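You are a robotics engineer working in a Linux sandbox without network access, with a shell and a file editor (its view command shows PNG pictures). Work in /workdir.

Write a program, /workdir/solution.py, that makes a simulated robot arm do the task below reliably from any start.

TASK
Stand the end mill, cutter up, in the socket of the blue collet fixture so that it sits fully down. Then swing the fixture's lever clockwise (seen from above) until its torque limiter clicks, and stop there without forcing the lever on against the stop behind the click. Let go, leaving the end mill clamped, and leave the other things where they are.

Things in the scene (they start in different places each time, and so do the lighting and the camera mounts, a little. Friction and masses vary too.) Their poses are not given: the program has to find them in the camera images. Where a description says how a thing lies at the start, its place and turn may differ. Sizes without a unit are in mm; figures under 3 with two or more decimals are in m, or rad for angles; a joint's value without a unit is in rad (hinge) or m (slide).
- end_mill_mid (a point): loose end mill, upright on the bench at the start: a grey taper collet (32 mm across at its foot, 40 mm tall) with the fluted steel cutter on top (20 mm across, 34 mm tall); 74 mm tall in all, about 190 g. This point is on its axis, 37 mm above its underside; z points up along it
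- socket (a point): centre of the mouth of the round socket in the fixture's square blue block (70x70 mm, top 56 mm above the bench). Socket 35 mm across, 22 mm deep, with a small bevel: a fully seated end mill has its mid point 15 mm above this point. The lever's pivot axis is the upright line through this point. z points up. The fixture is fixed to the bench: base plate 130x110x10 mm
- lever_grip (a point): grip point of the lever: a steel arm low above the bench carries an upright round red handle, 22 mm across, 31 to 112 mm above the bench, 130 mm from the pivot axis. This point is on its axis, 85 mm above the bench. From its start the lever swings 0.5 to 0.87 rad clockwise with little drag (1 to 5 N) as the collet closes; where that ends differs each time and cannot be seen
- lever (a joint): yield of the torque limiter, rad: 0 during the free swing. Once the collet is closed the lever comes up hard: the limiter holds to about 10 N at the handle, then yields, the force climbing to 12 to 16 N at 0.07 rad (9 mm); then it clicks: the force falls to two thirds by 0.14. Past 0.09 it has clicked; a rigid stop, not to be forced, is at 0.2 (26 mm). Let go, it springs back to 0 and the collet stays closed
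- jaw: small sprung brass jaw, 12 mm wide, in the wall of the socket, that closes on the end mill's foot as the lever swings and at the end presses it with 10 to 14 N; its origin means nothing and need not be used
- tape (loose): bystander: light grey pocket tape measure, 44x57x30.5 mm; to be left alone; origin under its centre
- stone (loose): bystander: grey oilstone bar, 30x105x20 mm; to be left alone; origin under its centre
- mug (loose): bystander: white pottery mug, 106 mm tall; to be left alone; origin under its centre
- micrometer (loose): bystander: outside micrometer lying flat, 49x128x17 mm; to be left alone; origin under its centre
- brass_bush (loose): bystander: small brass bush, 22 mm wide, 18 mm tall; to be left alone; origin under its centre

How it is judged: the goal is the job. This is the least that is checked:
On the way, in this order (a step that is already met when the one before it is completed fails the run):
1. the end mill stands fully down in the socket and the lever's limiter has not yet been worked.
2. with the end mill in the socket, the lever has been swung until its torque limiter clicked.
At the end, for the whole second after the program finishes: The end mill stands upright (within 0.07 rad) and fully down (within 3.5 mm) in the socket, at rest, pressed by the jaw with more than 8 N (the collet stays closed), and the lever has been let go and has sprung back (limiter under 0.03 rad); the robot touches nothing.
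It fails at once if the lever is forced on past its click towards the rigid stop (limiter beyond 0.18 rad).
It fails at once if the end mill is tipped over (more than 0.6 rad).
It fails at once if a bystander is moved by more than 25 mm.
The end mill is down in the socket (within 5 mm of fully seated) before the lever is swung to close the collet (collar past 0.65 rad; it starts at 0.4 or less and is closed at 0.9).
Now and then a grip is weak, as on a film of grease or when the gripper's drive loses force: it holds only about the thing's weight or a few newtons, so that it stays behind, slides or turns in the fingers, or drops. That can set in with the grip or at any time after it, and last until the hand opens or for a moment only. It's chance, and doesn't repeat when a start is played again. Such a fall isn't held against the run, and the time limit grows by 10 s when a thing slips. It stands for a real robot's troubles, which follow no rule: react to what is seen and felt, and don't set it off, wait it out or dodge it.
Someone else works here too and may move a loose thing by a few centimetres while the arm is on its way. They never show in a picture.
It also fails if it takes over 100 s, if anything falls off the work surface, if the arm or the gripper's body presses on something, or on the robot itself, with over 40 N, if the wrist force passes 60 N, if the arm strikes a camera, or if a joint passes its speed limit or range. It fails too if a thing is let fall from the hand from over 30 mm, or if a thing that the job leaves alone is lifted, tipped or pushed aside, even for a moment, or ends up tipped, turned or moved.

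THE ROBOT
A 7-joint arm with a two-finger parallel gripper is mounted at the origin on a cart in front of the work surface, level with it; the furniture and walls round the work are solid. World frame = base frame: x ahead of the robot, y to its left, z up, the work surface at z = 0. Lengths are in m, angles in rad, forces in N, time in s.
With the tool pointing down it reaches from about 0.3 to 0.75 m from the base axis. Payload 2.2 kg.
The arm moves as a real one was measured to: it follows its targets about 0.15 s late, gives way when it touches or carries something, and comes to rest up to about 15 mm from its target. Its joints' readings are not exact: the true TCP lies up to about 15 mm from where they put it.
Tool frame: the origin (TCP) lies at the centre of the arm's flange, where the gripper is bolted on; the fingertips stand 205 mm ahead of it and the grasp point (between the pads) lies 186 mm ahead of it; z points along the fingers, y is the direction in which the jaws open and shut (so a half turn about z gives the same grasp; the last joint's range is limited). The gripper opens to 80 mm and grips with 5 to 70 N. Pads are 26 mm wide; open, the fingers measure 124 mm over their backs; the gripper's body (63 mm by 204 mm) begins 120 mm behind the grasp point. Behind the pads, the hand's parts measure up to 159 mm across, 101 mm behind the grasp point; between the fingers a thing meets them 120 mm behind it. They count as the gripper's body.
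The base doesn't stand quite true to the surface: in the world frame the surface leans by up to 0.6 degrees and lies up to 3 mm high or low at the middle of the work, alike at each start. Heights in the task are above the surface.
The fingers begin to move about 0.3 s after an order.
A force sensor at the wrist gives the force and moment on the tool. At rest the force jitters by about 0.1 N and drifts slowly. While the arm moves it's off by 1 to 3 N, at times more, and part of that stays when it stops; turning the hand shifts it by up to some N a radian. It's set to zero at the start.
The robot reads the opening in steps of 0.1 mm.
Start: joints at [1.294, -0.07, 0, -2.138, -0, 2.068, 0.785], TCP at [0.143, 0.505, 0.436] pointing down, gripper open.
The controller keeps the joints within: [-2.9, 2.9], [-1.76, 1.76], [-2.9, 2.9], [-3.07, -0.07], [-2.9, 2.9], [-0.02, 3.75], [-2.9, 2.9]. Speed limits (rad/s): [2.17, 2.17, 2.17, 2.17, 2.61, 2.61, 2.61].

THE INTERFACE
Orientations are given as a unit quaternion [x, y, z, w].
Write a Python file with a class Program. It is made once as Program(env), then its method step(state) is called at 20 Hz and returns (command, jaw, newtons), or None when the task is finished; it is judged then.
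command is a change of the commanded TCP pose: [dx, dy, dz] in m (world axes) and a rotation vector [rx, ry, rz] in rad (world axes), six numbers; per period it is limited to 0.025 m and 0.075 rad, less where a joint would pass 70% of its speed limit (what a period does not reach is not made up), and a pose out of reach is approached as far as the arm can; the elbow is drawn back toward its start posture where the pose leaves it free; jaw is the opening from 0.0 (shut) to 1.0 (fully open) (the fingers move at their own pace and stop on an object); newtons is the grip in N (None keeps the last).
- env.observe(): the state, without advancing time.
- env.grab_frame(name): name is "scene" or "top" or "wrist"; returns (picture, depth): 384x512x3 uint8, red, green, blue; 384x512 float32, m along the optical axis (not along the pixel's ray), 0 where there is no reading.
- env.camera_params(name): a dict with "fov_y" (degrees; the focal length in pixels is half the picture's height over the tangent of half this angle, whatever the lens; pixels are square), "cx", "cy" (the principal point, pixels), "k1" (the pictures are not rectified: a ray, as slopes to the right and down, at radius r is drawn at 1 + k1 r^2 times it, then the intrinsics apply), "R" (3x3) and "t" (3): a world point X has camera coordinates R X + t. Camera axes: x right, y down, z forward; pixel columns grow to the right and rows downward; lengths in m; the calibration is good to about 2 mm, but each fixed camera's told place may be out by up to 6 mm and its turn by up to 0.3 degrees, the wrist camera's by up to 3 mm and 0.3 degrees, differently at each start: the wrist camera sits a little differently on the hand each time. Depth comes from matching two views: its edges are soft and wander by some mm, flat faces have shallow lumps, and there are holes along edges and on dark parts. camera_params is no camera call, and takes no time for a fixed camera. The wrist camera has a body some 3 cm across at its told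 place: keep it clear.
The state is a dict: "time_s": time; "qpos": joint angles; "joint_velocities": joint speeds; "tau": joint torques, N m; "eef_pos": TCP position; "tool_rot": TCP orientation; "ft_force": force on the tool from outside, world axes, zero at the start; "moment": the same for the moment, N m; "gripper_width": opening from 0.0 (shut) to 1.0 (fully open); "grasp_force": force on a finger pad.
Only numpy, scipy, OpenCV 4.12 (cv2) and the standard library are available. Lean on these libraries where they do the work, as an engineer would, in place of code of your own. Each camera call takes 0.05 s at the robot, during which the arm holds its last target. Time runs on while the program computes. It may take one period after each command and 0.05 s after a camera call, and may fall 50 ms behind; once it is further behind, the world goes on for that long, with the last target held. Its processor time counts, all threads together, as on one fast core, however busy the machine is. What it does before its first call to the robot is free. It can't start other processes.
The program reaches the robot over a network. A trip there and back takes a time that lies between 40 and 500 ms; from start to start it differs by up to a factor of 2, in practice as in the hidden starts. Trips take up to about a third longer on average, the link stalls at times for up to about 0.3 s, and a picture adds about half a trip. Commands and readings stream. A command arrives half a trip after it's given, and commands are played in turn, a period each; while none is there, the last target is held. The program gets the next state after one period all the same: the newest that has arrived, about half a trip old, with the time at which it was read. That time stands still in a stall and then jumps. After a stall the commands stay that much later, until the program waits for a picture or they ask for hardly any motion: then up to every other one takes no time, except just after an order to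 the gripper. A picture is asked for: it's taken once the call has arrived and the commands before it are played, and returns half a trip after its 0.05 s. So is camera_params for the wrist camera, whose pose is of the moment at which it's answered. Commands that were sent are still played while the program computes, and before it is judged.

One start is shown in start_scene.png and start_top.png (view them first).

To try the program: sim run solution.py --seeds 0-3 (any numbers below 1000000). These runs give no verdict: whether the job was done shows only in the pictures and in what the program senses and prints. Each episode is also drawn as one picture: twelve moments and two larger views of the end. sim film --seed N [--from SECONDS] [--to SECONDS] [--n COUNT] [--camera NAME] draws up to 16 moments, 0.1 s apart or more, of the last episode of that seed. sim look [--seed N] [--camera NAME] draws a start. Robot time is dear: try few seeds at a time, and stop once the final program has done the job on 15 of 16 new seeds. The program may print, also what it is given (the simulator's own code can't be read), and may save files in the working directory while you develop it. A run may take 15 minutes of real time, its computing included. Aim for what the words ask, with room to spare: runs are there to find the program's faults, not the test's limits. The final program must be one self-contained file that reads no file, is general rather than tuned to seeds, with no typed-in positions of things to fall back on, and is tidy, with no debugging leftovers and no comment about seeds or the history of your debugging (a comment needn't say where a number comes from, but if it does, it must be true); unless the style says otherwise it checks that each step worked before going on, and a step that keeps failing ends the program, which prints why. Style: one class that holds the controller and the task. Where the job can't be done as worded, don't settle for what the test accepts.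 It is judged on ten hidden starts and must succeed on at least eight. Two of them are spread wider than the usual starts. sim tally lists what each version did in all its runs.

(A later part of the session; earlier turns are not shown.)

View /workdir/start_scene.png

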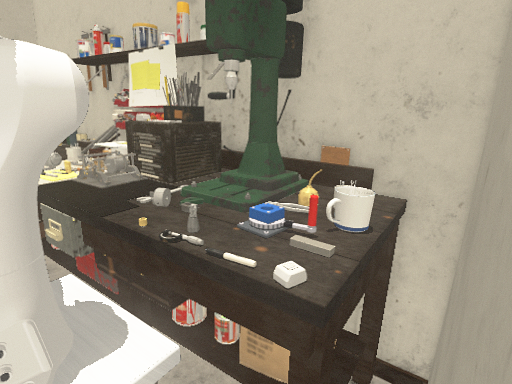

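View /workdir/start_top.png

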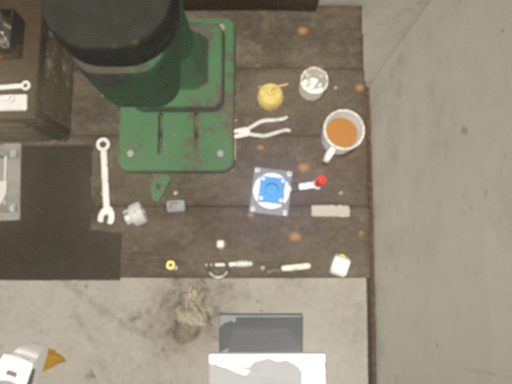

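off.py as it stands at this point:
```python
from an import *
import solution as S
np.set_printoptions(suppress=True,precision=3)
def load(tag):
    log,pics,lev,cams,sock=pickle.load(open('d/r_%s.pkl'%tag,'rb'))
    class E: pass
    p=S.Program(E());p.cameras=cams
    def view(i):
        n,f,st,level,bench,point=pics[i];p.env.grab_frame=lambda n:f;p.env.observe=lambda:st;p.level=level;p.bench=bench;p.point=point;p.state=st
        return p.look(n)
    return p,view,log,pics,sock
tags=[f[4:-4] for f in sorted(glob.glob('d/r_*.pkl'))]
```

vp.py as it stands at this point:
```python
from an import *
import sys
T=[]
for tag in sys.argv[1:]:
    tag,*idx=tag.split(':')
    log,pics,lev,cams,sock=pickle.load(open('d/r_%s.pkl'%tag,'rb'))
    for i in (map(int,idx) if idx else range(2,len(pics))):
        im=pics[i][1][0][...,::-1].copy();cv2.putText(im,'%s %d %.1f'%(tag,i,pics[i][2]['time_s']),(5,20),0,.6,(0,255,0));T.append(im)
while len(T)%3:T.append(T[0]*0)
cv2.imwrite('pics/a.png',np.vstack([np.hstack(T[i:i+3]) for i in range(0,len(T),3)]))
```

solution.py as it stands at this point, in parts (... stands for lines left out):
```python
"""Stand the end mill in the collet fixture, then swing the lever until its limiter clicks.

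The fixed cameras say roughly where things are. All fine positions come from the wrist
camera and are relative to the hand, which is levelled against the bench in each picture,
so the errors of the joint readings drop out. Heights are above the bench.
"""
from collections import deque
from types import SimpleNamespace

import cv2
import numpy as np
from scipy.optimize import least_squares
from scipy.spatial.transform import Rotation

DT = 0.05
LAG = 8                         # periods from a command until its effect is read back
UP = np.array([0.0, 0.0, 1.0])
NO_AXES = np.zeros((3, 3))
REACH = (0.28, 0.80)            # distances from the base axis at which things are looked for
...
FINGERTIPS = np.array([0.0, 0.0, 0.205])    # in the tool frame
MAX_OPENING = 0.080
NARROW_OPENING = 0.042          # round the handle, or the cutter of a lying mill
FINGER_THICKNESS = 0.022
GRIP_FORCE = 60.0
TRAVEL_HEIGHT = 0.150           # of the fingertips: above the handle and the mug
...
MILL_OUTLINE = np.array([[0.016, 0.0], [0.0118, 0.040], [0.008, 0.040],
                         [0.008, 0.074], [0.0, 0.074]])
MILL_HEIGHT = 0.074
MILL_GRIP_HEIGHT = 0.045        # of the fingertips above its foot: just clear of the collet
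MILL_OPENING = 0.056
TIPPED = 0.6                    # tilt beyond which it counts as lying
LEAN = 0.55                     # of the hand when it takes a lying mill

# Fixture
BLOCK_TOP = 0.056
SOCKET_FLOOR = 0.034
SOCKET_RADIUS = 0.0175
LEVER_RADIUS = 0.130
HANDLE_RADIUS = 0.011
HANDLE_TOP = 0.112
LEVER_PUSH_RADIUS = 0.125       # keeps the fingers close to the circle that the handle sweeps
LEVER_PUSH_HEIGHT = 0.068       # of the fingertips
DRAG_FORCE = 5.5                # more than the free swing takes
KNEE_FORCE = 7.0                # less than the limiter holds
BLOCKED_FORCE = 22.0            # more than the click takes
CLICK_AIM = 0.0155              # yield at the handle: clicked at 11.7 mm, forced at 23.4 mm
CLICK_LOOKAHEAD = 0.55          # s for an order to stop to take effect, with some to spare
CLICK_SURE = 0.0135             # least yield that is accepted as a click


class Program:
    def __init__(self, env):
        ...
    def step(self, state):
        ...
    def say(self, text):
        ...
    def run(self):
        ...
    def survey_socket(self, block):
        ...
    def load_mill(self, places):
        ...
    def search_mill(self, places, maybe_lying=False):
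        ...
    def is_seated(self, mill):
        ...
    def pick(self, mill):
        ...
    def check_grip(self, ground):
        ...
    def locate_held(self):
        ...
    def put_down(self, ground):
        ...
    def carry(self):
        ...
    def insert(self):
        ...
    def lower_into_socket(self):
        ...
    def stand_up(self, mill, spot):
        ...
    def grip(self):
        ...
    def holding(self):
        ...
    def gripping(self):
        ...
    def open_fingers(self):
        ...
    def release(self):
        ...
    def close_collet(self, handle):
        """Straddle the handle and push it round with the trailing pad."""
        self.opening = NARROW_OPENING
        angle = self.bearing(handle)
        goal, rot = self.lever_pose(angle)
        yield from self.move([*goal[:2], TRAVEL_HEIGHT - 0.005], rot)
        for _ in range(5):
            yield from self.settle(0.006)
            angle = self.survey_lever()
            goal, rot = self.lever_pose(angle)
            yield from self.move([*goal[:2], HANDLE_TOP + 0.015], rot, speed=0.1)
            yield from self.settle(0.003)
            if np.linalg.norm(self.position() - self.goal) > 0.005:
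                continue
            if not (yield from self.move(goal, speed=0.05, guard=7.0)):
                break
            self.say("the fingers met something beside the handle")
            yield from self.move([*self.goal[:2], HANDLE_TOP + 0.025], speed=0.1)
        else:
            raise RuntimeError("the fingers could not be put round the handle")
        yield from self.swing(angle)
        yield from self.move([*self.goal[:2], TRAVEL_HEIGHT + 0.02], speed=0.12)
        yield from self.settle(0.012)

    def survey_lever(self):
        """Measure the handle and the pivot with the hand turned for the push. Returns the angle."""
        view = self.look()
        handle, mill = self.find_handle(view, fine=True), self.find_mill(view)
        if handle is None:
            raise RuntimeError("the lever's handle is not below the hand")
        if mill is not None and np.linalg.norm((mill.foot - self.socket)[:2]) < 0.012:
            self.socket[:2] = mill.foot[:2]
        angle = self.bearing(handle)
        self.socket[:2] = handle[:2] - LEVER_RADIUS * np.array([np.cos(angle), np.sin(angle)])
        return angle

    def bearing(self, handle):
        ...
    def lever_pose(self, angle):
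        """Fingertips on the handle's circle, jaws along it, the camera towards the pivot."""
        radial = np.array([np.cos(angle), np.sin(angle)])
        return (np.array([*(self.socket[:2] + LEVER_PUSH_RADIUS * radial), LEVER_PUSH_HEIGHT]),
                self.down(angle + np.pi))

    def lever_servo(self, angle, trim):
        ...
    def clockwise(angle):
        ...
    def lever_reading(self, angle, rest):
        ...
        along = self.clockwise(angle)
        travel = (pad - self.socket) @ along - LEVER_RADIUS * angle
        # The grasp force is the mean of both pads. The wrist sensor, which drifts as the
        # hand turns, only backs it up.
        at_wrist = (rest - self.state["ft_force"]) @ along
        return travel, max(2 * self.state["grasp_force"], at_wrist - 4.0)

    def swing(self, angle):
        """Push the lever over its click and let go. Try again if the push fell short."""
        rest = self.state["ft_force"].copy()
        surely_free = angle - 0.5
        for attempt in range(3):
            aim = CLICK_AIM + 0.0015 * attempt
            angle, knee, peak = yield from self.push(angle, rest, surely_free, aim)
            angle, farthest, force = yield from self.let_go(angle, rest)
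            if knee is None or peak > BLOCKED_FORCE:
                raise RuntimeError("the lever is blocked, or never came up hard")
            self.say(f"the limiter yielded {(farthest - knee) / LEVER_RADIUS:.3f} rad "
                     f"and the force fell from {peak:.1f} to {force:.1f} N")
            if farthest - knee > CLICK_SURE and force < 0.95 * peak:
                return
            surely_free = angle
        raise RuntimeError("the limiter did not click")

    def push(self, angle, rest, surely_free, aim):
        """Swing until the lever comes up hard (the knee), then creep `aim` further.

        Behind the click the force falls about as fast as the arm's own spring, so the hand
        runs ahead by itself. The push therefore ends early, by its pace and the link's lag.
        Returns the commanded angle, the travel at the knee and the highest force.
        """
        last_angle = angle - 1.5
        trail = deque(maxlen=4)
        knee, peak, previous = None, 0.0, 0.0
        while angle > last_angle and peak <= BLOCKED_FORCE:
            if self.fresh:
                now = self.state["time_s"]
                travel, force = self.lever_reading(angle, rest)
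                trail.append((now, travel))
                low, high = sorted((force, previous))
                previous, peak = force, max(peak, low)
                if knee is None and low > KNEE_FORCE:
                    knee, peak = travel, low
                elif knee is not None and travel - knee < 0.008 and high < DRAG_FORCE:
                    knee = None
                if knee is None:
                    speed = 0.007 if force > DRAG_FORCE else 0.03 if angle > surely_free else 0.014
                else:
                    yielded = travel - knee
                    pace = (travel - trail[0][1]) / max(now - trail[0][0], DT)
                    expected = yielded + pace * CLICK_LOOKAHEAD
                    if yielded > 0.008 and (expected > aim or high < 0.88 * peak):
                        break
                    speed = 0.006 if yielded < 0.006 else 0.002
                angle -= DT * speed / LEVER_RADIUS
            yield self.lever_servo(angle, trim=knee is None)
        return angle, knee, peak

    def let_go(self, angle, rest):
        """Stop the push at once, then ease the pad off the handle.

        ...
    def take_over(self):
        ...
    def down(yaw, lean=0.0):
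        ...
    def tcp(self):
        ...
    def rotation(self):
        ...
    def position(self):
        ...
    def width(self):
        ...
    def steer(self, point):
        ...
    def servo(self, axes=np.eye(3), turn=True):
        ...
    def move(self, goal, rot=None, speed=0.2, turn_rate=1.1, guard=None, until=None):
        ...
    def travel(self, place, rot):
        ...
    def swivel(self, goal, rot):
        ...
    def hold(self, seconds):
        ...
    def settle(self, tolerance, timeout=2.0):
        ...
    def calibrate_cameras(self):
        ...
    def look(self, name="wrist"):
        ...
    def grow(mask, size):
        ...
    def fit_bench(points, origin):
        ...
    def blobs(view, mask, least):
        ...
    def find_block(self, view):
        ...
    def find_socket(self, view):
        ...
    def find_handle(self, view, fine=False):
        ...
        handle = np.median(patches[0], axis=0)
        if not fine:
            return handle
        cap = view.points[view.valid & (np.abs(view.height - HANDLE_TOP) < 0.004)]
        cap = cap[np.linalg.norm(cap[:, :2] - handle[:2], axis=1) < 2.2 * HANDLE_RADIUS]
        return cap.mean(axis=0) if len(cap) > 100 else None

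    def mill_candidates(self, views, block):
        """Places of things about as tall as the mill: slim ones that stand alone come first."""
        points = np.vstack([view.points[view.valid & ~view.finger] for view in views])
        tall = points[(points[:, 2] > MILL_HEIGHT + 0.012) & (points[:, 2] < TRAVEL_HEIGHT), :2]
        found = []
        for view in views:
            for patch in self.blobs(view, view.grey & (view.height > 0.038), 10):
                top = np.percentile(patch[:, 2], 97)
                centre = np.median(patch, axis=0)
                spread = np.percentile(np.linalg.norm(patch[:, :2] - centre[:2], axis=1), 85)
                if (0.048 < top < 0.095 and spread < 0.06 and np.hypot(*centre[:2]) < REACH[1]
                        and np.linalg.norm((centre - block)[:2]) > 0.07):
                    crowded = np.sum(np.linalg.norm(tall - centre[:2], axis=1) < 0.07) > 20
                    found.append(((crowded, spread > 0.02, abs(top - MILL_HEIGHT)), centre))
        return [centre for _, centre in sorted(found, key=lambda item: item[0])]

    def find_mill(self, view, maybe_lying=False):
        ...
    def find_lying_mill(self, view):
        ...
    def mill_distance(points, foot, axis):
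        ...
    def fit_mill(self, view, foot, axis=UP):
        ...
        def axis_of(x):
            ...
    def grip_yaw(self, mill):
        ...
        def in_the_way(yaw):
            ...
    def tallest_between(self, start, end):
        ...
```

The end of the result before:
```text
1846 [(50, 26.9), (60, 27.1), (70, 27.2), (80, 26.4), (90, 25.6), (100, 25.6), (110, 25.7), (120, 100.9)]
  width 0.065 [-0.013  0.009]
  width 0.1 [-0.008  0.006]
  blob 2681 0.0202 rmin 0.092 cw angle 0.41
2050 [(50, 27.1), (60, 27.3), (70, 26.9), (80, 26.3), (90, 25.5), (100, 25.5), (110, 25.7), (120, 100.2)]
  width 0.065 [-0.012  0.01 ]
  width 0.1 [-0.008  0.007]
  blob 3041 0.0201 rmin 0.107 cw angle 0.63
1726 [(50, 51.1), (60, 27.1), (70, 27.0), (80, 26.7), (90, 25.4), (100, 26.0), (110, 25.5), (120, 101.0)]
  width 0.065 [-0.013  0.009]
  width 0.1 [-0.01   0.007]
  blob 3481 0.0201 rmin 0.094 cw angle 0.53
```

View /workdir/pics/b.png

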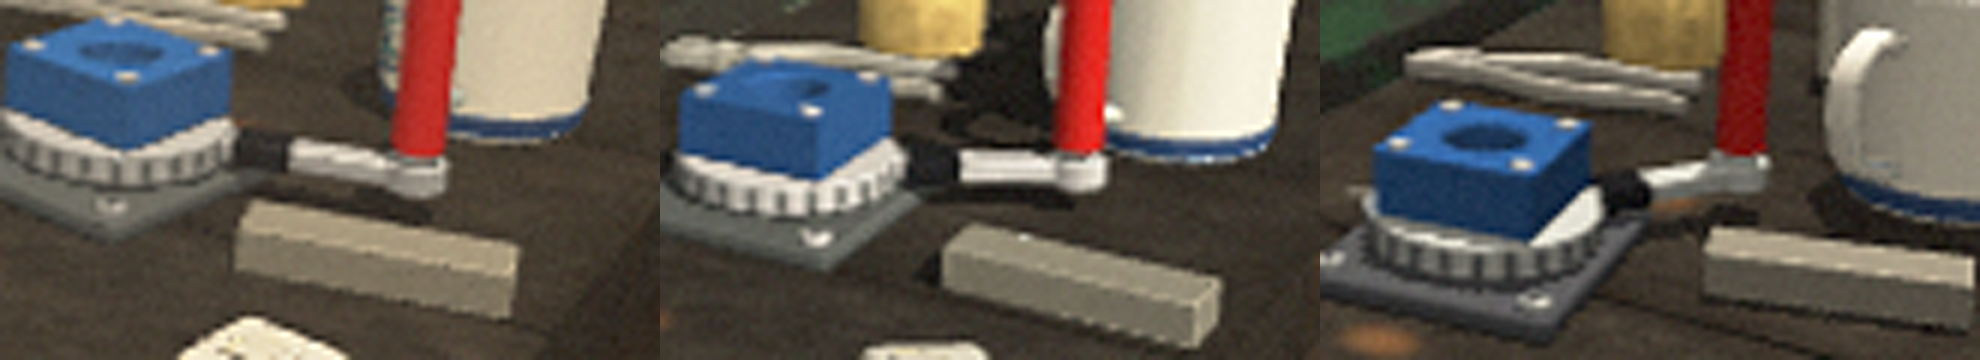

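```bash
cd /workdir; cat > o5.py <<'E'
from off import *
panels=[]
for t in tags:
    p,view,log,pics,sock=load(t);p.socket=sock
    lev=pickle.load(open('d/r_%s.pkl'%t,'rb'))[2]
    if not lev: continue
    v=view(-1);a=p.survey_lever.__func__
    h=p.find_handle(v,fine=True);m=p.find_mill(v);c=m.foot[:2];u=(h[:2]-c);u/=np.linalg.norm(u);c=h[:2]-.13*u
    out=[]
    for thr in(.013,.0175):
        D=v.points[v.valid&~v.finger&(v.height>thr)&(v.height<.12)];x=(D[:,:2]-c)@u;s=(D[:,:2]-c)@[u[1],-u[0]];r=np.hypot(x,s);th=np.arctan2(s,x)
        k=(s>.022)&(r>.06)&(r<.143);r,th,z=r[k],th[k],D[k,2]
        half=np.maximum(np.where(r<.13,np.arcsin(np.where(r<.078,.011,.008)/r),0),np.arccos(np.clip((r*r+.13**2-.013**2)/(2*r*.13),-1,1)))
        f=th-half;i=np.argsort(f)
        out.append('%.1f (r%.0f z%.0f)'%(f[i[8]]*130,r[i[8]]*1e3,z[i[:200]].max()*1e3) if len(f)>8 else '-')
    F={l['time_s']:2*l['grasp_force'] for l in log};tr=np.array([l[2][0] for l in lev]);ff=np.array([F.get(l[0],0) for l in lev]);t0=tr[np.argmax(ff>.5)]
    print(t,'free mm',out,'swung',round((tr.max()-t0)*1e3,1))
    if t in('1846','2050','1726','1244','1375','1245'):
        k=(np.arange(len(tr))<tr.argmax())&(ff>.5);panels.append((t+' '+out[1],(tr[k]-t0)*1e3,np.clip(ff[k],1.5,5)))
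    if t in('1848','1847'):
        for b in p.blobs(v,v.grey&(v.height>.008),400): print('    blob',len(b),b.mean(0).round(3),np.percentile(b[:,2],98).round(4))
plot(panels,'pics/b.png',H=190)
E
python3 o5.py
```

View /workdir/pics/b.png

```text
1244 free mm ['133.1 (r69 z16)', '-'] swung 94.1
1245 free mm ['89.7 (r141 z22)', '90.9 (r143 z22)'] swung 137.0
1337 free mm ['168.0 (r70 z16)', '-'] swung 102.3
1340 free mm ['156.8 (r70 z16)', '-'] swung 123.6
1341 free mm ['47.5 (r139 z21)', '48.7 (r141 z21)'] swung 104.4
1348 free mm ['69.6 (r127 z22)', '70.1 (r131 z22)'] swung 80.5
1372 free mm ['160.9 (r73 z16)', '-'] swung 124.8
1375 free mm ['135.5 (r74 z16)', '-'] swung 107.6
1726 free mm ['58.3 (r100 z22)', '59.4 (r101 z22)'] swung 108.2
1845 free mm ['98.9 (r71 z16)', '-'] swung 81.7
1846 free mm ['43.6 (r128 z22)', '44.2 (r130 z22)'] swung 85.8
1847 free mm ['111.1 (r66 z16)', '-'] swung 88.1
    blob 8241 [ 0.554 -0.001  0.017] 0.0277
    blob 3665 [ 0.713 -0.145  0.074] 0.1052
    blob 1863 [ 0.391 -0.051  0.013] 0.0155
    blob 1853 [ 0.594 -0.215  0.02 ] 0.0263
    blob 1528 [ 0.766 -0.     0.011] 0.0141
    blob 1478 [ 0.386 -0.183  0.026] 0.0378
    blob 1362 [0.553 0.024 0.09 ] 0.1084
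1848 free mm ['114.9 (r70 z16)', '-'] swung 101.1
    blob 8346 [ 0.522 -0.093  0.017] 0.0276
    blob 3457 [ 0.71  -0.167  0.043] 0.0743
    blob 2691 [ 0.411 -0.208  0.026] 0.0332
    blob 2550 [ 0.591 -0.197  0.019] 0.0219
    blob 1380 [ 0.521 -0.067  0.09 ] 0.1084
    blob 1283 [ 0.393 -0.081  0.013] 0.0153
    blob 454 [ 0.388 -0.029  0.013] 0.0155
1891 free mm ['157.4 (r74 z16)', '-'] swung 101.5
1894 free mm ['44.8 (r135 z24)', '45.1 (r136 z24)'] swung 84.3
2050 free mm ['71.2 (r128 z22)', '71.8 (r126 z22)'] swung 109.3
2070 free mm ['189.9 (r73 z16)', '-'] swung 103.9
2181 free mm ['187.0 (r70 z16)', '-'] swung 110.4
2201 free mm ['110.0 (r73 z16)', '-'] swung 97.4
```

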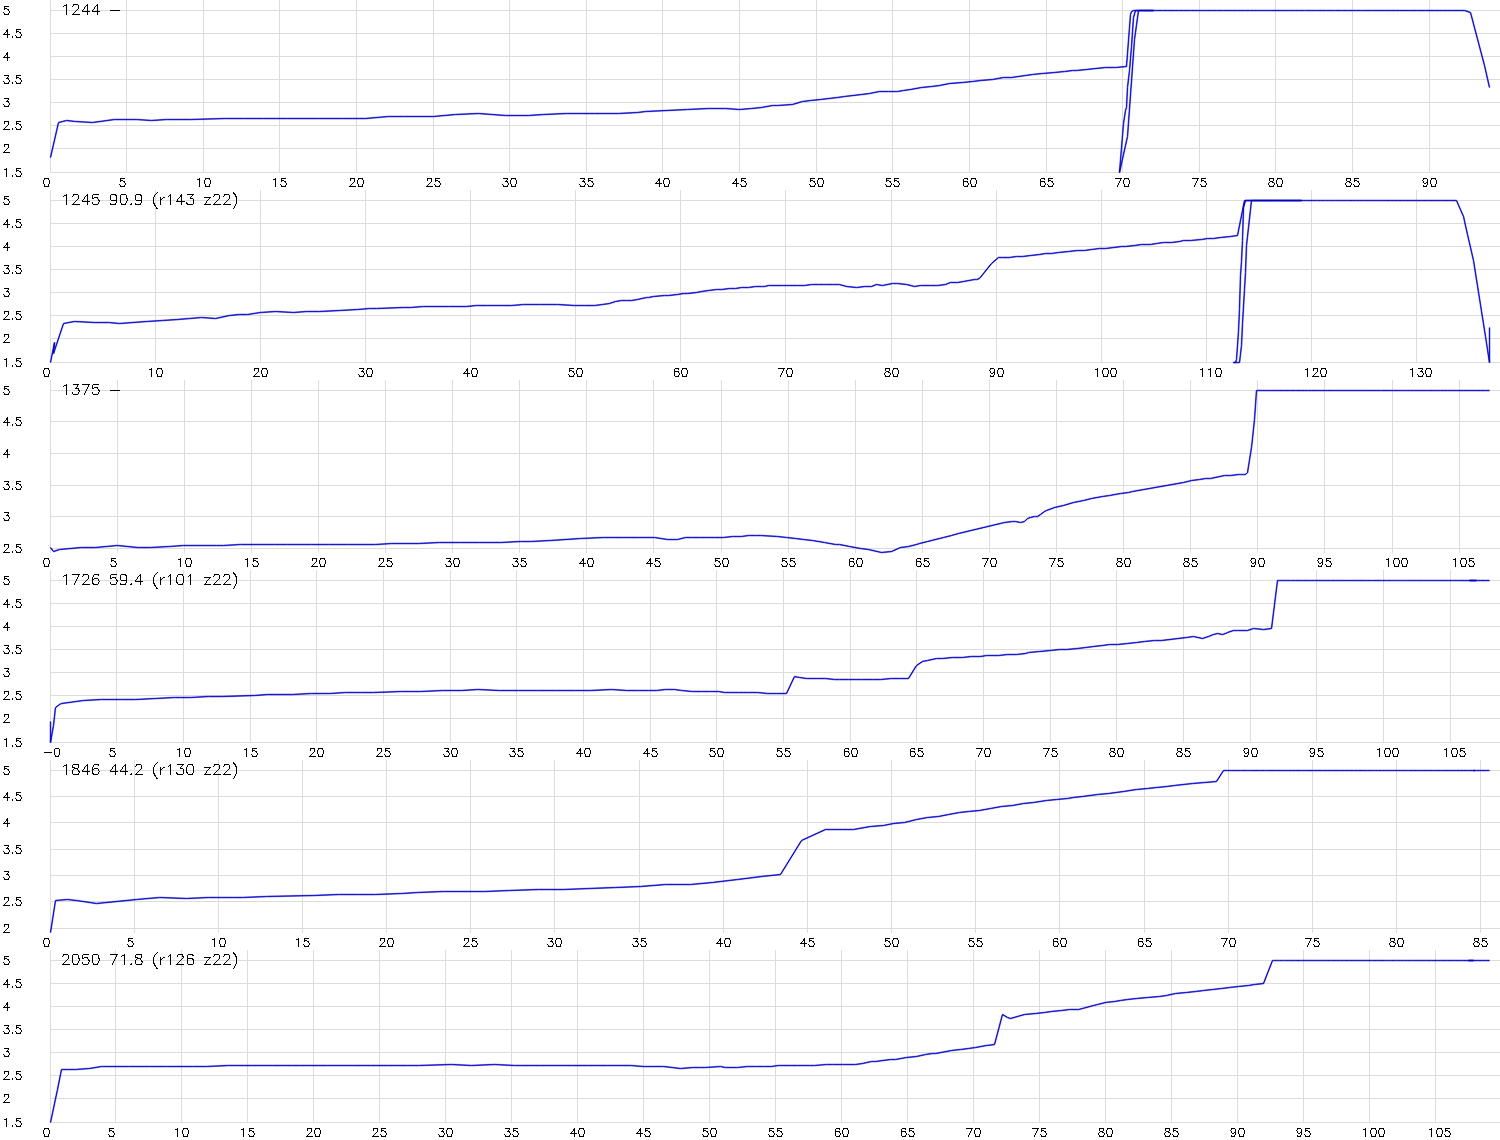

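```bash
cd /workdir; python3 - <<'E'
s=open('solution.py').read()
def between(a,b,new):
    global s
    i=s.index(a);j=s.index(b,i);s=s[:i]+new+s[j:]
def rep(a,b):
    global s
    assert a in s,a
    s=s.replace(a,b)
rep('''Heights are above the bench.
"""''','''Heights are above the bench.

The lever's arm passes low over the bench. If a thing lies in its way, the job cannot be done
without shifting that thing: the program then stops short of it, lets go and says so.
"""''')
rep("HANDLE_TOP = 0.112\n","""HANDLE_TOP = 0.112
ARM_HALF_WIDTH = 0.011          # of the lever's arm
BOSS_RADIUS = 0.013             # of the arm's round end under the handle
OBSTACLE_HEIGHT = 0.0175        # things taller than this are in the arm's way
LEAST_FREE_SWING = 0.5
LEAST_CLICK = 0.09
""")
rep("""            angle = self.survey_lever()
""","""            angle, room = self.survey_lever()
            if room < (LEAST_FREE_SWING + LEAST_CLICK) * LEVER_RADIUS:
                raise RuntimeError(self.obstructed(room))
""")
rep("""        yield from self.swing(angle)
        yield from self.move([*self.goal[:2], TRAVEL_HEIGHT + 0.02], speed=0.12)
        yield from self.settle(0.012)
""","""        trouble = yield from self.swing(angle, room)
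        yield from self.move([*self.goal[:2], TRAVEL_HEIGHT + 0.02], speed=0.12)
        yield from self.settle(0.012)
        if trouble:
            raise RuntimeError(trouble)

    @staticmethod
    def obstructed(room):
        return (f"a thing lies in the lever's way {room / LEVER_RADIUS:.2f} rad from its start, "
                "short of the click. It is left alone, so the end mill is seated but not clamped")
""")
rep('''        """Measure the handle and the pivot with the hand turned for the push. Returns the angle."""''','''        """Measure the lever with the hand turned for the push: its angle and its room to swing."""''')
rep("""np.array([np.cos(angle), np.sin(angle)])
        return angle
""","""np.array([np.cos(angle), np.sin(angle)])
        return angle, self.room_to_swing(view, angle)
""")
between("    def swing(self","    def push(self",'''    def swing(self, angle, room):
        """Push the lever over its click, within `room`, and let go. Returns any trouble."""
        rest = self.state["ft_force"].copy()
        start = angle
        while True:
            touch, force = self.lever_reading(angle, rest)
            if force > 0.5:
                break
            if start - angle > 0.4:
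                return "the pad did not meet the handle"
            angle -= self.fresh * DT * 0.02 / LEVER_RADIUS
            yield self.lever_servo(angle, trim=True)

        limit = touch + room - 0.001
        surely_free = start - LEAST_FREE_SWING
        for attempt in range(3):
            aim = CLICK_AIM + 0.0015 * attempt
            angle, knee, peak = yield from self.push(angle, rest, surely_free, aim, limit)
            angle, farthest, force = yield from self.let_go(angle, rest)
            if peak > BLOCKED_FORCE:
                return f"the lever resists with {peak:.0f} N"
            if knee is not None:
                self.say(f"the limiter yielded {(farthest - knee) / LEVER_RADIUS:.3f} rad "
                         f"and the force went from {peak:.1f} to {force:.1f} N")
                if farthest - knee > CLICK_SURE and force < 0.95 * peak:
                    return None
            if farthest > limit - 0.004:
                return self.obstructed(room)
            if knee is None:
                return "the lever never came up hard"
            surely_free = angle
        return "the limiter did not click"

''')
rep("def push(self, angle, rest, surely_free, aim):","def push(self, angle, rest, surely_free, aim, limit):")
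rep("""        Returns the commanded angle, the travel at the knee and the highest force.
""","""        It also ends at the travel `limit`, where the lever would meet something.
        Returns the commanded angle, the travel at the knee and the highest force.
""")
between("                if knee is None:\n                    speed","                angle -= DT * speed",'''                pace = (travel - trail[0][1]) / max(now - trail[0][0], DT)
                expected = travel + pace * CLICK_LOOKAHEAD
                if expected > limit:
                    break
                if knee is None:
                    speed = 0.007 if force > DRAG_FORCE else 0.03 if angle > surely_free else 0.014
                elif travel - knee > 0.008 and (expected - knee > aim or high < 0.88 * peak):
                    break
                else:
                    speed = 0.006 if travel - knee < 0.006 else 0.002
                speed = min(speed, max(0.002, (limit - travel - 0.002) / 1.3))
''')
rep("    def mill_candidates(self",'''    def room_to_swing(self, view, angle):
        """How far the handle can go clockwise (m of arc) before the lever meets something."""
        radial = np.array([np.cos(angle), np.sin(angle), 0.0])
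        clockwise = self.clockwise(angle)
        offsets = view.points - self.socket
        distance = np.hypot(offsets[..., 0], offsets[..., 1])
        ahead = (offsets @ clockwise > 2 * ARM_HALF_WIDTH) & (distance > 0.06) & (distance < 0.2)
        raised = (view.height > OBSTACLE_HEIGHT) & (view.height < HANDLE_TOP)
        patches = self.blobs(view, view.valid & ~view.finger & ahead & raised, 150)
        offsets = np.vstack([np.empty((0, 3)), *patches]) - self.socket
        distance = np.hypot(offsets[:, 0], offsets[:, 1])
        swept = distance < LEVER_RADIUS + BOSS_RADIUS
        if swept.sum() < 9:
            return np.inf
        offsets, distance = offsets[swept], distance[swept]
        # The angle by which the arm's flank, or its round end, leads the lever's axis.
        flank = np.arcsin(ARM_HALF_WIDTH / distance) * (distance < LEVER_RADIUS)
        end = np.arccos(np.minimum(1.0, (distance ** 2 + LEVER_RADIUS ** 2 - BOSS_RADIUS ** 2)
                                   / (2 * distance * LEVER_RADIUS)))
        swings = np.arctan2(offsets @ clockwise, offsets @ radial) - np.maximum(flank, end)
        return LEVER_RADIUS * np.sort(swings)[8]    # a few stray points do not count

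    def mill_candidates(self''')
open('solution.py','w').write(s)
E
awk 'length>100' solution.py
python3 - <<'E'
from off import *
for t in tags:
    p,view,log,pics,sock=load(t);p.socket=sock
    if not pickle.load(open('d/r_%s.pkl'%t,'rb'))[2]: continue
    view(-1);p.look=lambda v=view(-1):v
    print(t,round(p.survey_lever()[1]*1e3,1),end='; ')
E
echo; sim run solution.py --seeds 110 | grep -v drawn;  sim run solution.py --seeds 4-5 | grep -v drawn; sim run solution.py --seeds 20 | grep -v drawn; sim tally | tail -1
```

```text
1244 inf; 1245 90.9; 1337 inf; 1340 inf; 1341 48.7; 1348 70.1; 1372 inf; 1375 inf; 1726 55.5; 1845 inf; 1846 44.2; 1847 inf; 1848 inf; 1891 inf; 1894 45.1; 2050 71.8; 2070 inf; 2181 inf; 2201 inf; 
seed 110: ran (47.43 s, 0.05 s of it while the program computed)
  peaks (forces smoothed over 0.04 s; joint_speed as a share of its limit): {'wrist_N': 4.18, 'joint_speed': 0.44}
  printed:
    [ 27.2 s] the end mill is seated, 23.3 mm deep
    [ 45.8 s] giving up: a thing lies in the lever's way 0.62 rad from its start, short of the click. It is left alone, so the end mill is seated but not clamped
1 run
seed 4: ran (45.08 s)
  peaks (forces smoothed over 0.04 s; joint_speed as a share of its limit): {'wrist_N': 8.36, 'joint_speed': 0.45}
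  printed:
    [ 15.3 s] the end mill has slipped in the fingers
    [ 40.8 s] the end mill is seated, 22.9 mm deep
    [ 43.7 s] giving up: a thing lies in the lever's way 0.39 rad from its start, short of the click. It is left alone, so the end mill is seated but not clamped
seed 5: ran (37.64 s, 0.05 s of it while the program computed)
  peaks (forces smoothed over 0.04 s; joint_speed as a share of its limit): {'wrist_N': 9.54, 'joint_speed': 0.43}
  printed:
    [ 31.3 s] the end mill is seated, 22.6 mm deep
    [ 36.2 s] giving up: a thing lies in the lever's way 0.54 rad from its start, short of the click. It is left alone, so the end mill is seated but not clamped
2 run
seed 20: ran (35.33 s, 0.05 s of it while the program computed)
  peaks (forces smoothed over 0.04 s; joint_speed as a share of its limit): {'wrist_N': 11.65, 'joint_speed': 0.44}; upsets: ['end_mill was moved 26 mm at 2.8 s']
  printed:
    [ 29.2 s] the end mill is seated, 23.2 mm deep
    [ 34.0 s] giving up: a thing lies in the lever's way 0.55 rad from its start, short of the click. It is left alone, so the end mill is seated but not clamped
1 run
version 13, solution.py as it stands: 4 runs, on seeds 4-5,20,110; peak wrist force 12 N, highest fall 0 mm, largest shift of a thing to be left alone 0 mm
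```

```bash
cd /workdir; for r in 200-205 206-210 211-215; do sim run solution.py --seeds $r | grep -v -e drawn -e printed; sim tally | tail -1; done
python3 - <<'E'
import cv2,glob,numpy as np
fs=sorted(glob.glob('pics/film_*_2[01][0-9].png'),key=lambda f:f[-7:])
W=[]
for f in fs:
    im=cv2.imread(f);a=cv2.resize(im[675:1050,50:550],(440,330));cv2.putText(a,f[-7:-4],(5,20),0,.7,(0,255,0),2);W.append(a)
cv2.imwrite('pics/a.png',np.vstack([np.hstack(W[i:i+4]) for i in range(0,16,4)]))
E
```

View /workdir/pics/a.png

```text
seed 200: ran (78.4 s, 0.07 s of it while the program computed)
  peaks (forces smoothed over 0.04 s; joint_speed as a share of its limit): {'wrist_N': 15.38, 'joint_speed': 0.44}
    [ 17.2 s] the end mill has slipped in the fingers
    [ 29.1 s] the end mill has slipped in the fingers
    [ 52.3 s] the end mill is seated, 23.0 mm deep
    [ 74.8 s] the limiter yielded 0.112 rad and the force went from 10.7 to 7.8 N
    [ 76.8 s] done: the end mill is seated and the limiter has clicked
seed 201: ran (35.52 s, 0.05 s of it while the program computed)
  peaks (forces smoothed over 0.04 s; joint_speed as a share of its limit): {'wrist_N': 8.1, 'joint_speed': 0.45}
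    [ 31.0 s] the end mill is seated, 22.8 mm deep
    [ 34.2 s] giving up: a thing lies in the lever's way 0.29 rad from its start, short of the click. It is left alone, so the end mill is seated but not clamped
seed 202: ran (57.59 s, 0.05 s of it while the program computed)
  peaks (forces smoothed over 0.04 s; joint_speed as a share of its limit): {'wrist_N': 16.47, 'joint_speed': 0.44}
    [ 33.4 s] the end mill is seated, 22.6 mm deep
    [ 54.0 s] the limiter yielded 0.108 rad and the force went from 12.1 to 10.8 N
    [ 56.1 s] done: the end mill is seated and the limiter has clicked
seed 203: ran (54.15 s, 0.06 s of it while the program computed)
  peaks (forces smoothed over 0.04 s; joint_speed as a share of its limit): {'wrist_N': 16.52, 'joint_speed': 0.46}; upsets: ['end_mill was moved 23 mm at 7.9 s']
    [ 31.8 s] the end mill is seated, 23.4 mm deep
    [ 50.7 s] the limiter yielded 0.109 rad and the force went from 11.8 to 9.4 N
    [ 52.6 s] done: the end mill is seated and the limiter has clicked
seed 204: ran (53.35 s, 0.13 s of it while the program computed)
  peaks (forces smoothed over 0.04 s; joint_speed as a share of its limit): {'wrist_N': 14.81, 'joint_speed': 0.45}
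    [ 31.5 s] the end mill is seated, 22.3 mm deep
    [ 50.0 s] the limiter yielded 0.107 rad and the force went from 10.6 to 9.2 N
    [ 51.9 s] done: the end mill is seated and the limiter has clicked
seed 205: ran (74.91 s, 0.06 s of it while the program computed)
  peaks (forces smoothed over 0.04 s; joint_speed as a share of its limit): {'wrist_N': 15.53, 'joint_speed': 0.46}; upsets: ['end_mill was moved 21 mm at 3.0 s']
    [ 17.0 s] the end mill has slipped in the fingers
    [ 27.7 s] the end mill has slipped in the fingers
    [ 52.4 s] the end mill is seated, 22.5 mm deep
    [ 71.2 s] the limiter yielded 0.114 rad and the force went from 12.1 to 10.0 N
    [ 73.2 s] done: the end mill is seated and the limiter has clicked
6 run
version 13, solution.py as it stands: 10 runs, on seeds 4-5,20,110,200-205; peak wrist force 16 N, highest fall 0 mm, largest shift of a thing to be left alone 0 mm
seed 206: ran (51.78 s, 0.05 s of it while the program computed)
  peaks (forces smoothed over 0.04 s; joint_speed as a share of its limit): {'wrist_N': 15.07, 'joint_speed': 0.45}; upsets: ['end_mill was moved 22 mm at 3.6 s']
    [ 29.6 s] the end mill is seated, 22.3 mm deep
    [ 48.3 s] the limiter yielded 0.109 rad and the force went from 10.8 to 9.1 N
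    [ 50.2 s] done: the end mill is seated and the limiter has clicked
seed 207: ran (48.68 s, 0.05 s of it while the program computed)
  peaks (forces smoothed over 0.04 s; joint_speed as a share of its limit): {'wrist_N': 14.9, 'joint_speed': 0.46}; upsets: ['end_mill was moved 16 mm at 2.3 s']
    [ 26.9 s] the end mill is seated, 22.9 mm deep
    [ 45.2 s] the limiter yielded 0.108 rad and the force went from 11.3 to 9.1 N
    [ 47.1 s] done: the end mill is seated and the limiter has clicked
seed 208: ran (55.34 s, 0.11 s of it while the program computed)
  peaks (forces smoothed over 0.04 s; joint_speed as a share of its limit): {'wrist_N': 13.01, 'joint_speed': 0.43}
    [ 28.2 s] the end mill is seated, 22.5 mm deep
    [ 51.7 s] the limiter yielded 0.110 rad and the force went from 11.3 to 9.3 N
    [ 53.7 s] done: the end mill is seated and the limiter has clicked
seed 209: ran (55.91 s, 0.06 s of it while the program computed)
  peaks (forces smoothed over 0.04 s; joint_speed as a share of its limit): {'wrist_N': 14.96, 'joint_speed': 0.46}
    [ 29.8 s] the end mill is seated, 22.8 mm deep
    [ 52.3 s] the limiter yielded 0.113 rad and the force went from 12.3 to 9.7 N
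    [ 54.2 s] done: the end mill is seated and the limiter has clicked
seed 210: ran (56.79 s, 0.05 s of it while the program computed)
  peaks (forces smoothed over 0.04 s; joint_speed as a share of its limit): {'wrist_N': 15.23, 'joint_speed': 0.46}; upsets: ['end_mill was moved 23 mm at 2.8 s']
    [ 32.1 s] the end mill is seated, 22.6 mm deep
    [ 53.3 s] the limiter yielded 0.110 rad and the force went from 13.5 to 12.0 N
    [ 55.1 s] done: the end mill is seated and the limiter has clicked
5 run
version 13, solution.py as it stands: 15 runs, on seeds 4-5,20,110,200-210; peak wrist force 16 N, highest fall 0 mm, largest shift of a thing to be left alone 0 mm
seed 211: ran (53.77 s, 0.11 s of it while the program computed)
  peaks (forces smoothed over 0.04 s; joint_speed as a share of its limit): {'wrist_N': 15.21, 'joint_speed': 0.45}; upsets: ['end_mill was moved 22 mm at 2.6 s']
    [ 29.0 s] the end mill is seated, 23.1 mm deep
    [ 50.1 s] the limiter yielded 0.113 rad and the force went from 12.9 to 9.9 N
    [ 52.1 s] done: the end mill is seated and the limiter has clicked
seed 212: ran (54.28 s, 0.05 s of it while the program computed)
  peaks (forces smoothed over 0.04 s; joint_speed as a share of its limit): {'wrist_N': 15.49, 'joint_speed': 0.43}
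    [ 28.6 s] the end mill is seated, 22.6 mm deep
    [ 50.6 s] the limiter yielded 0.111 rad and the force went from 11.7 to 10.1 N
    [ 52.7 s] done: the end mill is seated and the limiter has clicked
seed 213: ran (55.77 s, 0.05 s of it while the program computed)
  peaks (forces smoothed over 0.04 s; joint_speed as a share of its limit): {'wrist_N': 14.57, 'joint_speed': 0.44}
    [ 28.9 s] the end mill is seated, 22.7 mm deep
    [ 52.2 s] the limiter yielded 0.111 rad and the force went from 12.6 to 10.8 N
    [ 54.1 s] done: the end mill is seated and the limiter has clicked
seed 214: ran (53.78 s, 0.05 s of it while the program computed)
  peaks (forces smoothed over 0.04 s; joint_speed as a share of its limit): {'wrist_N': 15.85, 'joint_speed': 0.44}; upsets: ['end_mill was moved 24 mm at 2.6 s']
    [ 28.9 s] the end mill is seated, 22.6 mm deep
    [ 50.2 s] the limiter yielded 0.110 rad and the force went from 12.0 to 10.2 N
    [ 52.2 s] done: the end mill is seated and the limiter has clicked
seed 215: ran (33.31 s, 0.12 s of it while the program computed)
  peaks (forces smoothed over 0.04 s; joint_speed as a share of its limit): {'wrist_N': 8.67, 'joint_speed': 0.44}; upsets: ['end_mill was moved 25 mm at 2.6 s']
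    [ 27.3 s] the end mill is seated, 22.4 mm deep
    [ 31.9 s] giving up: a thing lies in the lever's way 0.48 rad from its start, short of the click. It is left alone, so the end mill is seated but not clamped
5 run
version 13, solution.py as it stands: 20 runs, on seeds 4-5,20,110,200-215; peak wrist force 16 N, highest fall 0 mm, largest shift of a thing to be left alone 0 mm
```

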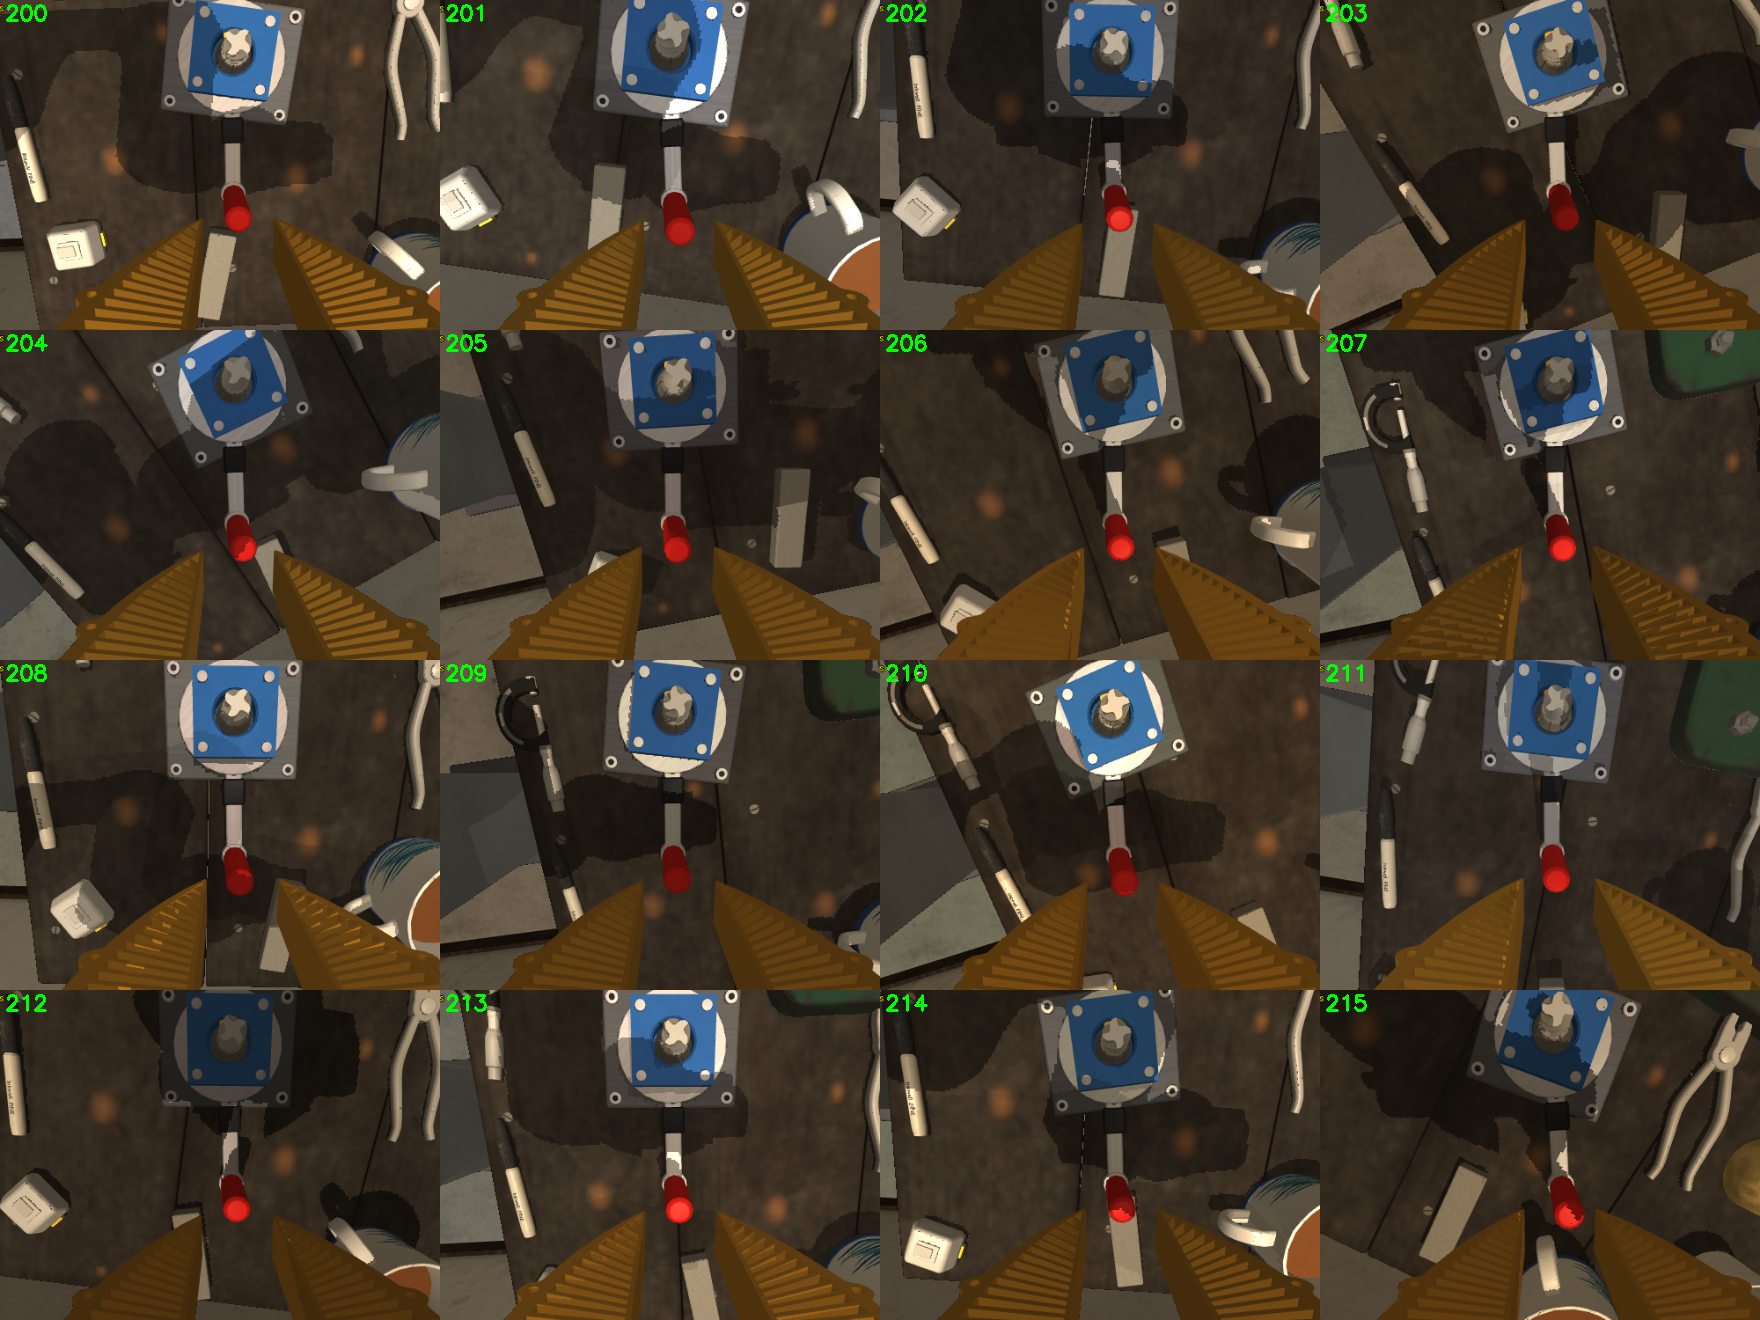

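```bash
cd /workdir; mkdir -p scratch; for f in *.py *.sh d; do [ "$f" != solution.py ] && mv "$f" scratch/; done; rm -rf __pycache__; ls; sim tally | tail -1
```

```text
pics
scratch
solution.py
start_scene.png
start_top.png
version 13, solution.py as it stands: 20 runs, on seeds 4-5,20,110,200-215; peak wrist force 16 N, highest fall 0 mm, largest shift of a thing to be left alone 0 mm
```

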